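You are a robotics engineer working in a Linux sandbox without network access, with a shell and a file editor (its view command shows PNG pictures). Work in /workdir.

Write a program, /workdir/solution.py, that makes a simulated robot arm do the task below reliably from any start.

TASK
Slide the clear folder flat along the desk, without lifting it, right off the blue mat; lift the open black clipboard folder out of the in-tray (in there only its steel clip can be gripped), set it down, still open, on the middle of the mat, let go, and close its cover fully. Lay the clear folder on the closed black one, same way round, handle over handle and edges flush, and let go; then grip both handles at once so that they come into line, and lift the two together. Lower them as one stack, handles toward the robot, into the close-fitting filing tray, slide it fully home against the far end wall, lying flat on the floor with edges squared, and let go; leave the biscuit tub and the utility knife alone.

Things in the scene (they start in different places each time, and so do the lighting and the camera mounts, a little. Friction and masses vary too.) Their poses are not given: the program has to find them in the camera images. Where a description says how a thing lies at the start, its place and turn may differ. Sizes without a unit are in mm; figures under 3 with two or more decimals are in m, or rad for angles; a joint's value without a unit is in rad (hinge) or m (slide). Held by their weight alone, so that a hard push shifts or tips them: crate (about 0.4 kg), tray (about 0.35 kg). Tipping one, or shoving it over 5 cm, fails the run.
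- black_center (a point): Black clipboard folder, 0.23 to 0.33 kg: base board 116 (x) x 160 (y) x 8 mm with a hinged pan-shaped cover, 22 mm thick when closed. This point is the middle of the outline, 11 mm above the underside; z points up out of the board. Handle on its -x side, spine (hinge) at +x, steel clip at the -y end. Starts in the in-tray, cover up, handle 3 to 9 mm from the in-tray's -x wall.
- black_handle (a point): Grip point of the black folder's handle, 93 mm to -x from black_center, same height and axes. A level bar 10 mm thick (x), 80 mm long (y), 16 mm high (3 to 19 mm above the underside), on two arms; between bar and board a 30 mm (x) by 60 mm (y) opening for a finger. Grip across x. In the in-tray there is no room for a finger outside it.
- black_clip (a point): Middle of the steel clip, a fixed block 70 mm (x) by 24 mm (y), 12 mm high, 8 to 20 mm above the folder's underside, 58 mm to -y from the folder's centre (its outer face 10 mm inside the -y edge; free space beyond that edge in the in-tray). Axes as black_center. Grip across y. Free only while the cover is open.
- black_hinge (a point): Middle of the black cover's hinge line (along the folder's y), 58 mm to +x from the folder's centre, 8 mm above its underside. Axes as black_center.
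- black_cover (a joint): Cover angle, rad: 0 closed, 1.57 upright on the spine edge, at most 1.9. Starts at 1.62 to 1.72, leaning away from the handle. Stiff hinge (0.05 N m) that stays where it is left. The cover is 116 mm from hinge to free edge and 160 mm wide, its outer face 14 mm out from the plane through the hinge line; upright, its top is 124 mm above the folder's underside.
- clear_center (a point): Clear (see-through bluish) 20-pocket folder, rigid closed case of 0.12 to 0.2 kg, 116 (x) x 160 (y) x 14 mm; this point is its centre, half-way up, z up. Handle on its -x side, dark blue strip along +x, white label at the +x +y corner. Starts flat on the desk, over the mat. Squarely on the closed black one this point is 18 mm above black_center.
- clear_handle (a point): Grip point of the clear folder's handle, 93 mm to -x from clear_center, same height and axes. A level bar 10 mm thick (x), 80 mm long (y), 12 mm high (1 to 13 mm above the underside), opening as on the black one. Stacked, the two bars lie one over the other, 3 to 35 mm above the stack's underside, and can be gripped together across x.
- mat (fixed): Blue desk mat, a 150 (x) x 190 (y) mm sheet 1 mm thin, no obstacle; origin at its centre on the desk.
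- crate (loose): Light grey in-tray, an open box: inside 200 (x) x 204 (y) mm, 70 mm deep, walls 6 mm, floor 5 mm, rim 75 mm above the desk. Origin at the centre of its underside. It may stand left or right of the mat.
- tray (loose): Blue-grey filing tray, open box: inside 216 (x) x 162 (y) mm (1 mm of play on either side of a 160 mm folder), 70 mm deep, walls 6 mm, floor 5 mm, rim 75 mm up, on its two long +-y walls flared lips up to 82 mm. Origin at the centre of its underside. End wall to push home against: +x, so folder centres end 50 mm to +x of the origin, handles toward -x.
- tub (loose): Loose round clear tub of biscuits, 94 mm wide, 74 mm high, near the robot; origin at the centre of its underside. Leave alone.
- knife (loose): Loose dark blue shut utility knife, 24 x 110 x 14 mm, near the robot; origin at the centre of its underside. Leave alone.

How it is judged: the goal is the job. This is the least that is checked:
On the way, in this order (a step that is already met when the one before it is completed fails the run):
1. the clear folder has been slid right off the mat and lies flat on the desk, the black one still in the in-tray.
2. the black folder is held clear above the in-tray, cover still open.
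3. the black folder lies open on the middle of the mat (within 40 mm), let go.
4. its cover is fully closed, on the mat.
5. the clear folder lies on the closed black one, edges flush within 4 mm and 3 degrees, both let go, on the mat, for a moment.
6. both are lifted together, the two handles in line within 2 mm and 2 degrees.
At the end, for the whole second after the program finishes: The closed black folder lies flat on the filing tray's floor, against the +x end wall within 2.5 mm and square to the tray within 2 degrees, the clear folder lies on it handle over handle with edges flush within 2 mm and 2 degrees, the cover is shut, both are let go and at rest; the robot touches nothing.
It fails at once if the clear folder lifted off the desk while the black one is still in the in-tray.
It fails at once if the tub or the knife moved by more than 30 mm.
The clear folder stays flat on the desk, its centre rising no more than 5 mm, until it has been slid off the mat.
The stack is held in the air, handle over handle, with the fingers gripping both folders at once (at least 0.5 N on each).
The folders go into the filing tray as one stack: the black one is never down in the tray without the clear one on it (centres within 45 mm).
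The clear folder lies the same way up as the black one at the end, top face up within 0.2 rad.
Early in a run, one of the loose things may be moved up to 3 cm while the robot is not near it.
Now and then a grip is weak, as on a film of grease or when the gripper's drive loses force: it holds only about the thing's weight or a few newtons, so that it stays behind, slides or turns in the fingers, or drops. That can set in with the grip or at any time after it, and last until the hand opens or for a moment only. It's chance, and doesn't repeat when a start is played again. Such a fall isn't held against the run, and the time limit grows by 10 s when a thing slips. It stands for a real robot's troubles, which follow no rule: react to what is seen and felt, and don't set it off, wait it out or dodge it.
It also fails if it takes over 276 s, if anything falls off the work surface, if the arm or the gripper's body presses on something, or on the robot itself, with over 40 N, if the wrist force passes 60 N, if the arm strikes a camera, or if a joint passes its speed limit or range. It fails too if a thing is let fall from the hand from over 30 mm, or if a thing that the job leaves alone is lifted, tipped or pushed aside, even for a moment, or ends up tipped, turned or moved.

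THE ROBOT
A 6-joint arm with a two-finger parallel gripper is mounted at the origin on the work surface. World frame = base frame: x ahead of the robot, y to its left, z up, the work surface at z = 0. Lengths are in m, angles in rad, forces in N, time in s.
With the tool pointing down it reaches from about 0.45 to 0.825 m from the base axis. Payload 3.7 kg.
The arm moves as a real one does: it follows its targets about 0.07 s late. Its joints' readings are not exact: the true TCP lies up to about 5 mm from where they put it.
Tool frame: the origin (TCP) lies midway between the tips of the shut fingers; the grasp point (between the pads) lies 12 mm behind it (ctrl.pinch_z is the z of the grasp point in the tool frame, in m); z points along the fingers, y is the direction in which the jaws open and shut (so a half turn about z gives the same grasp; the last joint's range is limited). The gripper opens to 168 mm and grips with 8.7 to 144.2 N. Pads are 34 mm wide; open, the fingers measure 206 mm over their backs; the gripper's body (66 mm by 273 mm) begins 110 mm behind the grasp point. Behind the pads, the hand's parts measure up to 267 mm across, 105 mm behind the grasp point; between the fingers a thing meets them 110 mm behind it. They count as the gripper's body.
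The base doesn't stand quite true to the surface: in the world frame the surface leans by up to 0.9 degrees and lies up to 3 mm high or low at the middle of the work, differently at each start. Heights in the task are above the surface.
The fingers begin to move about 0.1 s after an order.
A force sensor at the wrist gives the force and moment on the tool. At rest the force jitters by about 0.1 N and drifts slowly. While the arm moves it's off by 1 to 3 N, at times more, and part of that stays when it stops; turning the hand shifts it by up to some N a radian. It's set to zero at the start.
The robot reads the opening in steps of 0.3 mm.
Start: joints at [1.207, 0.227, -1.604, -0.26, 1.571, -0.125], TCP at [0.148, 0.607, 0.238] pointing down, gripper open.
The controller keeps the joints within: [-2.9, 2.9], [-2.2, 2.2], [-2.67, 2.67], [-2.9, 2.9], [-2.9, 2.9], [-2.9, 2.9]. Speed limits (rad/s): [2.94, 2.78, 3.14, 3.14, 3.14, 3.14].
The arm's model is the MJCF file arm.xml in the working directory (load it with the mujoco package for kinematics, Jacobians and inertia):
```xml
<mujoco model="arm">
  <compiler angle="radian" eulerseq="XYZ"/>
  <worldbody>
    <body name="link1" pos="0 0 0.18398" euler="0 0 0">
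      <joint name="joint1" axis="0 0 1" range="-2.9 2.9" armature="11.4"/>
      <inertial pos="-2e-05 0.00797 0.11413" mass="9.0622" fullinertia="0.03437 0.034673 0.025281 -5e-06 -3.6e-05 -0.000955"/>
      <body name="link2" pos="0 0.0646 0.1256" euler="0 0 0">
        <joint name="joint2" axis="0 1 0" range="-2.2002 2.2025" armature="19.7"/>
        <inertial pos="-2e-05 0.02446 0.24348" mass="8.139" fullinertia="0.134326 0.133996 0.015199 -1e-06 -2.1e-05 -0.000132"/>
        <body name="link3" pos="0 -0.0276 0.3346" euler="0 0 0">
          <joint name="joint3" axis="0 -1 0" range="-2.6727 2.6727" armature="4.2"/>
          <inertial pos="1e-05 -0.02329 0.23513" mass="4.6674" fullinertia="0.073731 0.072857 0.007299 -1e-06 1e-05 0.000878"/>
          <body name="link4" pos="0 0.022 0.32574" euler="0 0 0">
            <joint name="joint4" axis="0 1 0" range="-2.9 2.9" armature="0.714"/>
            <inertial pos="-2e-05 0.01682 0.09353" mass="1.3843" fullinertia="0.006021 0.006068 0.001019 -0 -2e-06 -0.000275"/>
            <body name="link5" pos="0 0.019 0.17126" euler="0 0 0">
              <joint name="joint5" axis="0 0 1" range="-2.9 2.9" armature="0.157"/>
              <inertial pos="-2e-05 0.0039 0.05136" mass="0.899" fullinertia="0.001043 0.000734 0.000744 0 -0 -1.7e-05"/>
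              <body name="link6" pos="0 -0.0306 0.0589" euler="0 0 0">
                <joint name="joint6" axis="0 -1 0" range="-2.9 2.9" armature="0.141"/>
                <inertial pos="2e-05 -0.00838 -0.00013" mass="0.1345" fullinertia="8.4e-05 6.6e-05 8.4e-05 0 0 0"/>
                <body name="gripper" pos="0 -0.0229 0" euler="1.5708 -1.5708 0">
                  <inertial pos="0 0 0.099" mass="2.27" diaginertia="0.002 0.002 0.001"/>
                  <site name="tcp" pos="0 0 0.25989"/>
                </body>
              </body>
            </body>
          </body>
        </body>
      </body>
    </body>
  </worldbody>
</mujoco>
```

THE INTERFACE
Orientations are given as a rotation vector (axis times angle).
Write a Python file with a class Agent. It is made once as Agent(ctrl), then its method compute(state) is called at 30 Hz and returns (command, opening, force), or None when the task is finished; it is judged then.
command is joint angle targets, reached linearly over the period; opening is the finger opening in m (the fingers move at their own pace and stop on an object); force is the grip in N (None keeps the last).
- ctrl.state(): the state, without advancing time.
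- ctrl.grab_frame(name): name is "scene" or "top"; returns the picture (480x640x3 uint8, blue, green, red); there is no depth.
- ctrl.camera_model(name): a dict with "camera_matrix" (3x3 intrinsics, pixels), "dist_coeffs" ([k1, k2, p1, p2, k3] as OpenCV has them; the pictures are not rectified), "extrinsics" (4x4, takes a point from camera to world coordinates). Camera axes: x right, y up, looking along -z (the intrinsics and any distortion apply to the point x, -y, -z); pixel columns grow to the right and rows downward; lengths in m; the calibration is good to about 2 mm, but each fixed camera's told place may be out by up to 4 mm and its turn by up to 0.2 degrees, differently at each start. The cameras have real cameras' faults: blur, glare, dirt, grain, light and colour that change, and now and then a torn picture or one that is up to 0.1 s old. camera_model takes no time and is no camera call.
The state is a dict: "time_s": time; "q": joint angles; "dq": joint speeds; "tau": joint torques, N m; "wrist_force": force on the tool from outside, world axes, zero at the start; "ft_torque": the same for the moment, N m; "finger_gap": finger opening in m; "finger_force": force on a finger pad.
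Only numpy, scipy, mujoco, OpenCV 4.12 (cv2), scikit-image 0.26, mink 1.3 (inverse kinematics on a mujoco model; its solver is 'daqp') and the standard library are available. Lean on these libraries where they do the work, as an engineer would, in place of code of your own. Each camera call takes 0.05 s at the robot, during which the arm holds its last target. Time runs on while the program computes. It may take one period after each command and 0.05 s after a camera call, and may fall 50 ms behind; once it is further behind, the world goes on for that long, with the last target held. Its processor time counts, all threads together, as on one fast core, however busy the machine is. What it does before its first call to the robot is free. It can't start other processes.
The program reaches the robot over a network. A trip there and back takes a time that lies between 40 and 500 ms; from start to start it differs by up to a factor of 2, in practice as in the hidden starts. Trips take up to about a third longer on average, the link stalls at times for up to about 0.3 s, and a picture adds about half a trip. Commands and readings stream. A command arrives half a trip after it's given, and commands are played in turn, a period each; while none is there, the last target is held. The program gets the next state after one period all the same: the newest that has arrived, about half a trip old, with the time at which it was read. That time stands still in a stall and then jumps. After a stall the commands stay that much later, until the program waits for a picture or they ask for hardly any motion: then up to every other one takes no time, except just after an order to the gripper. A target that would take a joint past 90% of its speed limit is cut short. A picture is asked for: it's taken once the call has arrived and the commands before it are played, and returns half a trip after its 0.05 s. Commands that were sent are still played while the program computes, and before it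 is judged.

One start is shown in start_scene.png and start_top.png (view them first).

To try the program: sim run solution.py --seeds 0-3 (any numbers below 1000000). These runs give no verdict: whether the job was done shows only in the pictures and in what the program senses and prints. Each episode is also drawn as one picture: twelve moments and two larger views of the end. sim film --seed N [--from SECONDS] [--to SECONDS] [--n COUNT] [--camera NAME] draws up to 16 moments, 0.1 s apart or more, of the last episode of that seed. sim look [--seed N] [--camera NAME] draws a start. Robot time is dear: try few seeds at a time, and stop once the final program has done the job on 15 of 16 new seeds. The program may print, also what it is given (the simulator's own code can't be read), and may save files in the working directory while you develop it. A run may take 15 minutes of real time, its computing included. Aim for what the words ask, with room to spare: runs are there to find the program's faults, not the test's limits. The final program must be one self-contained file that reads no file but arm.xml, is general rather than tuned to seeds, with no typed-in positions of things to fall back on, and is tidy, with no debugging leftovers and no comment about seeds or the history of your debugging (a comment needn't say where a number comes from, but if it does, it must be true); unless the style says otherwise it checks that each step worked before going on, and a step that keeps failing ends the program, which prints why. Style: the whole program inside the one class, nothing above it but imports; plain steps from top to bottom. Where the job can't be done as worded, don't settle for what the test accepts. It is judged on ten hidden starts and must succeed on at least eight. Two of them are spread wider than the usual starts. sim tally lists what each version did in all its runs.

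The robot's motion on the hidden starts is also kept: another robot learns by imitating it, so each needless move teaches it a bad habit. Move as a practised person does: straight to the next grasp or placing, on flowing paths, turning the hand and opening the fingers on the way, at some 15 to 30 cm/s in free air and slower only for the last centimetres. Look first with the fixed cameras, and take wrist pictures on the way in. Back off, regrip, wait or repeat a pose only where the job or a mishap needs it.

View /workdir/start_scene.png

View /workdir/start_top.png

```bash
cd /workdir; ls -la; cat arm.xml | head -5; sim --help; sim run --help; sim look --help; sim film --help; nproc; python -V
```

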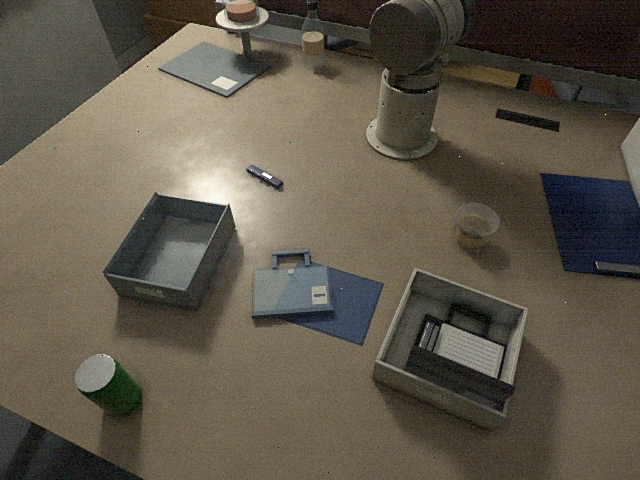

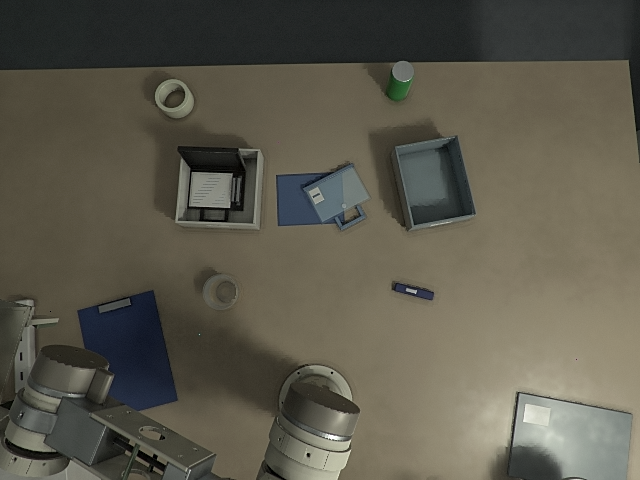

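```text
total 944
drwxr-xr-x  3 agent agent   4096 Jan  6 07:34 .
drwxr-xr-x 23 root  root    4096 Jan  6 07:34 ..
-rw-r--r--  1 agent agent   2089 Jan  1  1970 arm.xml
drwxr-xr-x  2 agent agent   4096 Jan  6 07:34 pics
-rw-r--r--  1 agent agent 576867 Jan  1  1970 start_scene.png
-rw-r--r--  1 agent agent 369019 Jan  1  1970 start_top.png
<mujoco model="arm">
  <compiler angle="radian" eulerseq="XYZ"/>
  <worldbody>
    <body name="link1" pos="0 0 0.18398" euler="0 0 0">
      <joint name="joint1" axis="0 0 1" range="-2.9 2.9" armature="11.4"/>
usage: sim [-h] {run,look,film,tally} ...

positional arguments:
  {run,look,film,tally}

options:
  -h, --help            show this help message and exit
usage: sim run [-h] [--seeds SEEDS] [--film] program

positional arguments:
  program

options:
  -h, --help     show this help message and exit
  --seeds SEEDS
  --film
usage: sim look [-h] [--seed SEED] [--camera CAMERA]

options:
  -h, --help       show this help message and exit
  --seed SEED
  --camera CAMERA
usage: sim film [-h] [--seed SEED] [--from START] [--to STOP] [--n N]
                [--camera CAMERA]

options:
  -h, --help       show this help message and exit
  --seed SEED
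  --from START
  --to STOP
  --n N
  --camera CAMERA
4
Python 3.13.15
```

```bash
cd /workdir; for s in 0 1 2 3 4 5 6 7; do sim look --seed $s; done; ls pics
```

```text
picture: /workdir/pics/look_1.png
picture: /workdir/pics/look_2.png
picture: /workdir/pics/look_3.png
picture: /workdir/pics/look_4.png
picture: /workdir/pics/look_5.png
picture: /workdir/pics/look_6.png
picture: /workdir/pics/look_7.png
picture: /workdir/pics/look_8.png
look_1.png
look_2.png
look_3.png
look_4.png
look_5.png
look_6.png
look_7.png
look_8.png
```

View /workdir/pics/look_1.png

```bash
cd /workdir; python -c "
import cv2
print(cv2.imread('pics/look_1.png').shape)"
```

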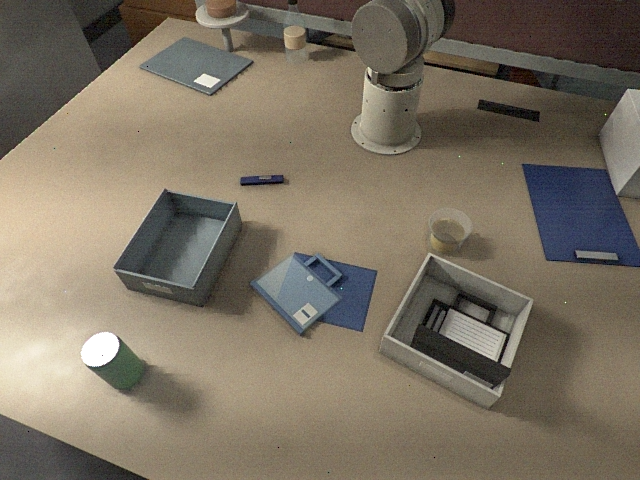

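```text
(480, 640, 3)
```

```bash
cd /workdir; mkdir -p looks; for s in $(seq 0 23); do for c in top scene; do p=$(sim look --seed $s --camera $c | awk '{print $2}'); mv $p looks/${c}_$s.png; done; done; python -c "
import cv2,numpy as np
ims=[cv2.imread(f'looks/top_{s}.png')[40:340,100:560] for s in range(24)]
cv2.imwrite('m1.png',np.vstack([np.hstack(ims[i*3:i*3+3]) for i in range(4)]))
cv2.imwrite('m2.png',np.vstack([np.hstack(ims[i*3:i*3+3]) for i in range(4,8)]))
"
```

View /workdir/m1.png

View /workdir/m2.png

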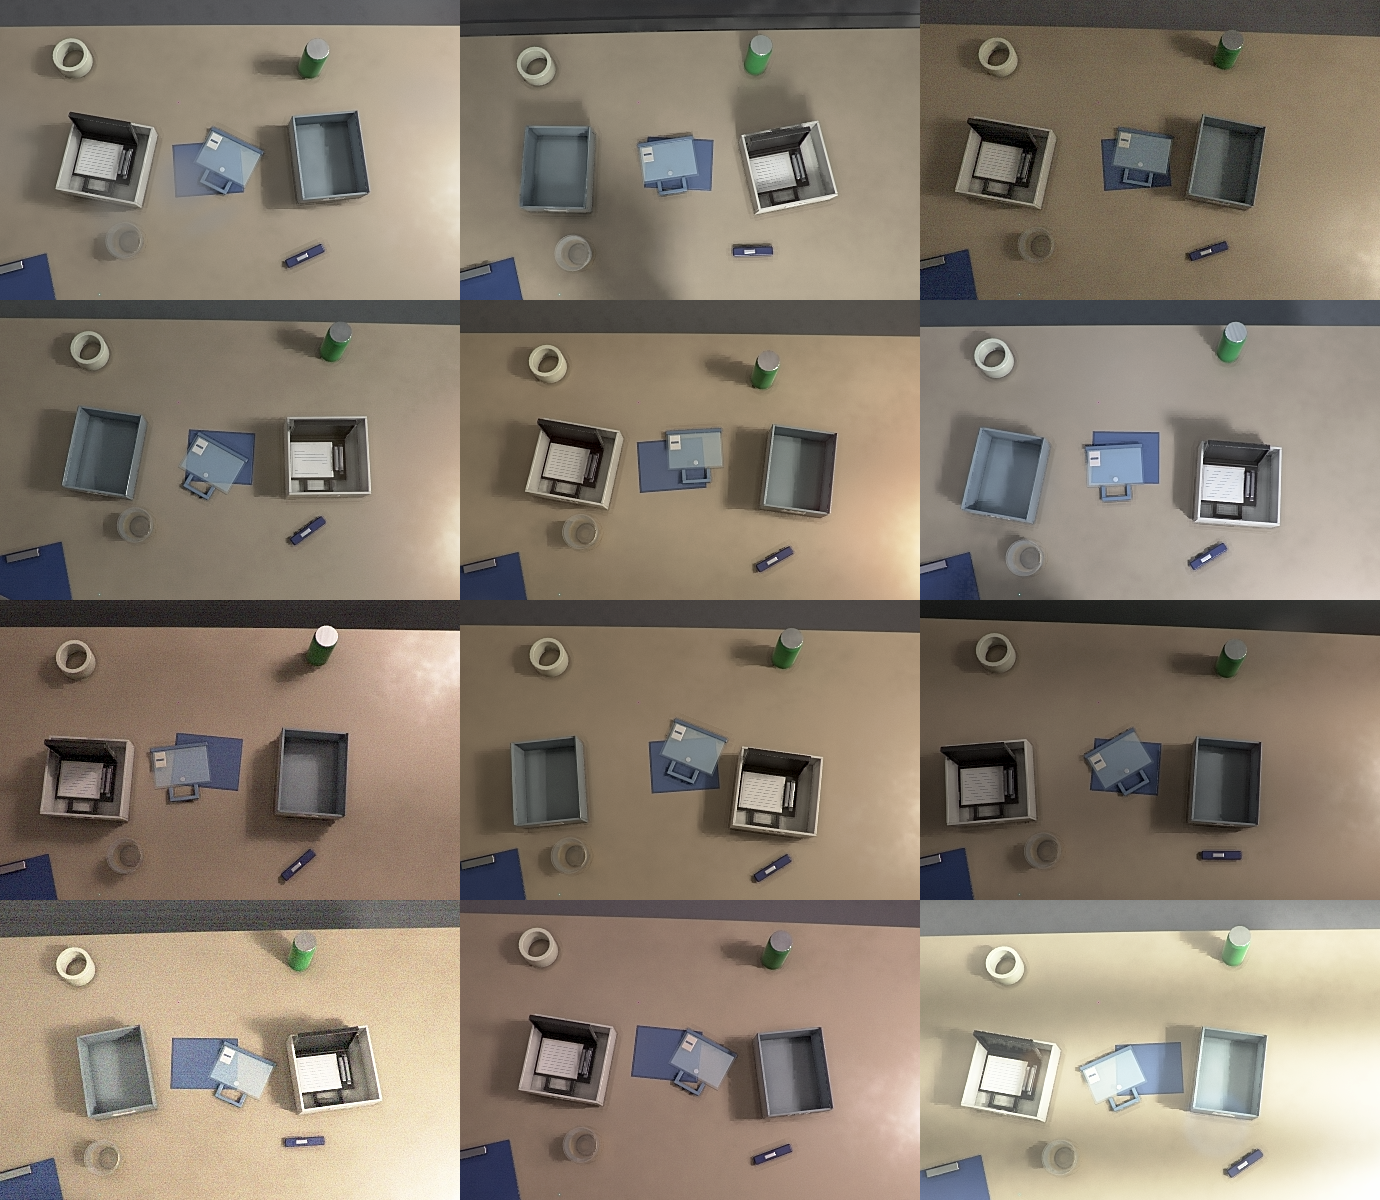

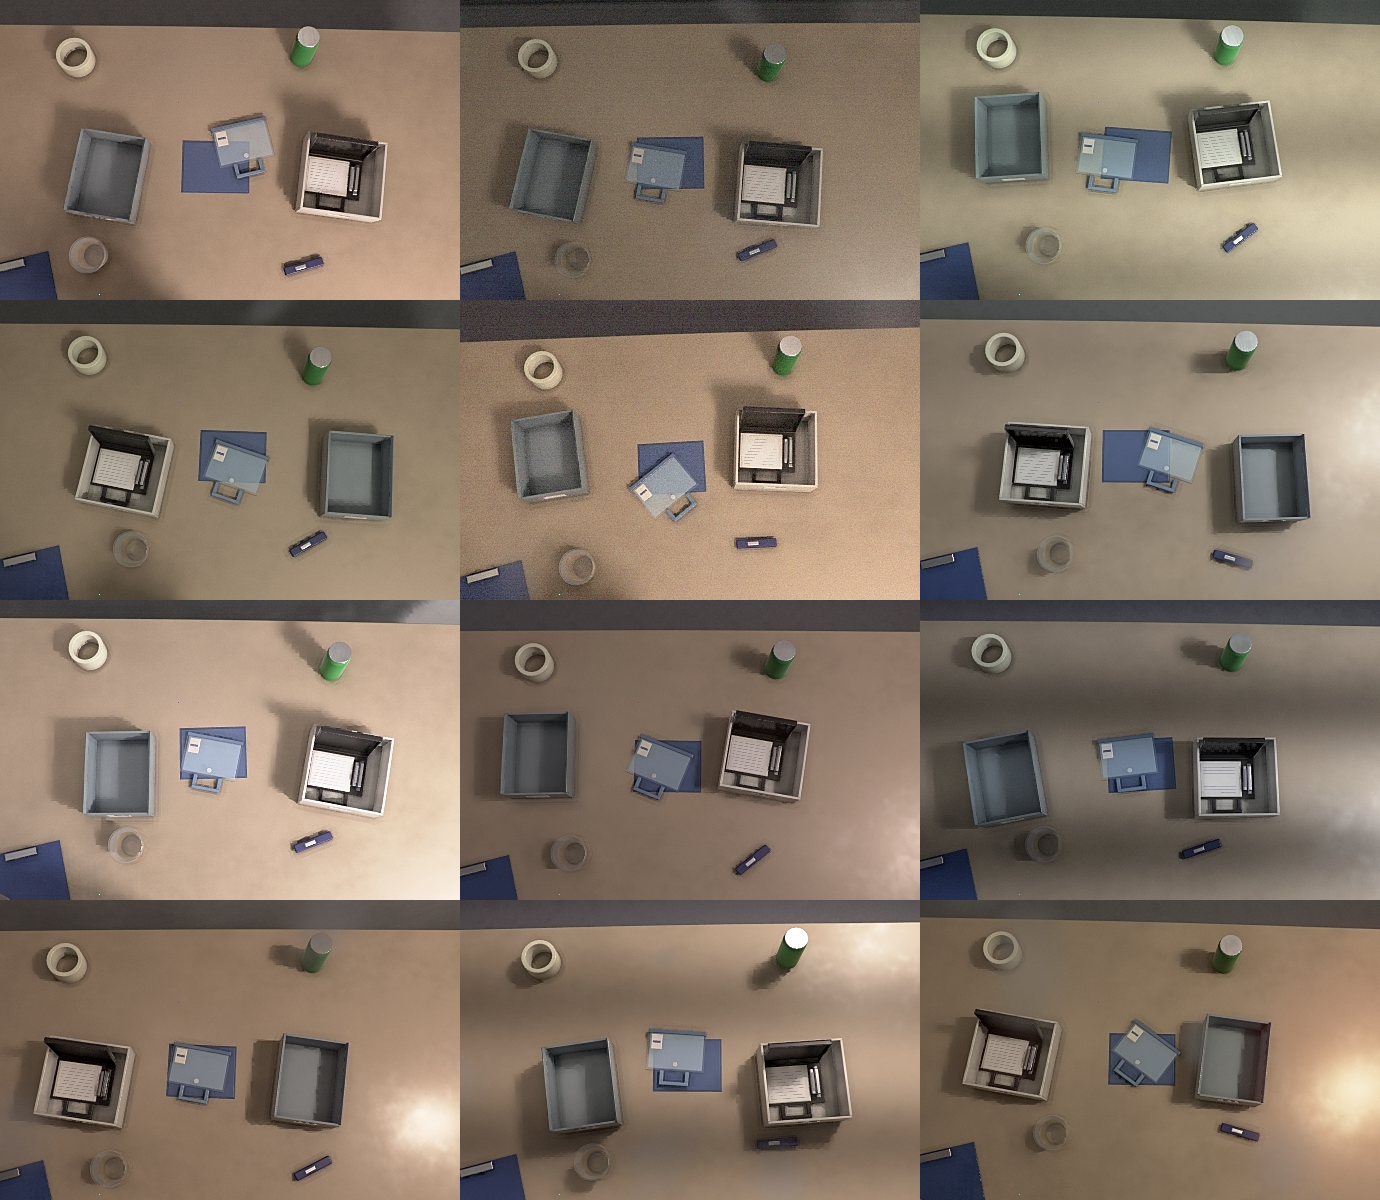

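```bash
cd /workdir; mkdir -p data; cat > cap.py <<'E'
import numpy as np, pickle, time
class Agent:
    def __init__(s, ctrl):
        s.c=ctrl; s.n=0
    def compute(s, st):
        c=s.c
        cams={n:c.camera_model(n) for n in ('top','scene')}
        fr={'top':[],'scene':[]}; ts=[c.state()['time_s']]
        for i in range(2):
            for n in fr:
                fr[n].append(c.grab_frame(n)); ts.append(c.state()['time_s'])
        key='%05d'%(abs(int(cams['top']['extrinsics'][0][3]*1e7))%100000)
        pickle.dump(dict(cams=cams,fr=fr,st=st),open(f'/workdir/data/cap_{key}.pkl','wb'))
        print('KEY',key,np.round(ts,3))
        np.set_printoptions(precision=4,suppress=True)
        print(cams, st, [a for a in dir(c) if not a.startswith('_')], c.pinch_z)
        return None
E
time sim run cap.py --seeds 0-1; ls data pics
```

```text
seed 0: ran (2.08 s)
  peaks (forces smoothed over 0.04 s; joint_speed as a share of its limit): {'wrist_N': 0.03, 'joint_speed': 0.0}
  printed:
    KEY 78485 [0.    0.142 0.375 0.558 0.742]
    {'top': {'camera_matrix': array([[432.1133,   0.    , 324.1533],
           [  0.    , 431.5667, 239.7867],
           [  0.    ,   0.    ,   1.    ]]), 'dist_coeffs': array([-0.0562,  0.0644,  0.0006,  0.0008, -0.0208]), 'extrinsics': array([[-0.0059,  0.9887, -0.1496,  0.2778],
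           [-1.    , -0.0068, -0.0054, -0.0373],
           [-0.0063,  0.1495,  0.9887,  1.1758],
           [ 0.    ,  0.    ,  0.    ,  1.    ]])}, 'scene': {'camera_matrix': array([[431.4   ,   0.    , 329.1467],
           [  0.    , 430.9333, 240.1   ],
           [  0.    ,   0.    ,   1.    ]]), 'dist_coeffs': array([-0.0546,  0.0641,  0.0003, -0.    , -0.0207]), 'extrinsics': array([[-0.3301, -0.7554,  0.5661,  0.9722],
           [ 0.9439, -0.2727,  0.1864,  0.1607],
           [ 0.0136,  0.5958,  0.803 ,  0.7998],
           [ 0.    ,  0.    ,  0.    ,  1.    ]])}} {'time_s': 0.0, 'q': array([ 1.2069,  0.2272, -1.6049, -0.2595,  1.5708, -0.1251]), 'dq': array([ 0.0007, -0.0004, -0.0011, -0.0003, -0.0012,  0.0001]), 'tau': array([ -0.0614, -45.1456,  33.591 ,  -8.7869,  -0.013 ,   0.0037]), 'wrist_force': array([0., 0., 0.]), 'ft_torque': array([-0.    , -0.0004,  0.0002]), 'finger_force': 0.0, 'finger_gap': 0.16809100000000002} ['Unreachable', 'camera_model', 'grab_frame', 'pinch_z', 'state'] -0.0115
seed 1: ran (2.28 s)
  peaks (forces smoothed over 0.04 s; joint_speed as a share of its limit): {'wrist_N': 0.04, 'joint_speed': 0.0}
  printed:
    KEY 73843 [0.    0.175 0.433 0.675 0.925]
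    {'top': {'camera_matrix': array([[432.1133,   0.    , 324.1533],
           [  0.    , 431.5667, 239.7867],
           [  0.    ,   0.    ,   1.    ]]), 'dist_coeffs': array([-0.0562,  0.0644,  0.0006,  0.0008, -0.0208]), 'extrinsics': array([[-0.02  ,  0.9891, -0.1461,  0.2774],
           [-0.9998, -0.02  ,  0.0014, -0.0167],
           [-0.0015,  0.1461,  0.9893,  1.1979],
           [ 0.    ,  0.    ,  0.    ,  1.    ]])}, 'scene': {'camera_matrix': array([[431.4   ,   0.    , 329.1467],
           [  0.    , 430.9333, 240.1   ],
           [  0.    ,   0.    ,   1.    ]]), 'dist_coeffs': array([-0.0546,  0.0641,  0.0003, -0.    , -0.0207]), 'extrinsics': array([[-0.2777, -0.7529,  0.5966,  0.9833],
           [ 0.9606, -0.2231,  0.1655,  0.146 ],
           [ 0.0085,  0.6191,  0.7852,  0.7524],
           [ 0.    ,  0.    ,  0.    ,  1.    ]])}} {'time_s': 0.0, 'q': array([ 1.2069,  0.2266, -1.6042, -0.2595,  1.5708, -0.1251]), 'dq': array([-0.0004,  0.0003, -0.0009, -0.0002,  0.0019,  0.0011]), 'tau': array([ -0.5803, -49.788 ,  37.1278,  -8.8401,  -0.0328,   0.0087]), 'wrist_force': array([0., 0., 0.]), 'ft_torque': array([0.0047, 0.0032, 0.0018]), 'finger_force': 0.0, 'finger_gap': 0.16809100000000002} ['Unreachable', 'camera_model', 'grab_frame', 'pinch_z', 'state'] -0.0115
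2 run
data:
cap_73843.pkl
cap_78485.pkl

pics:
look_1.png
look_2.png
look_3.png
look_4.png
look_5.png
look_6.png
look_7.png
look_8.png

real	0m3.183s
user	0m0.031s
sys	0m0.011s
```

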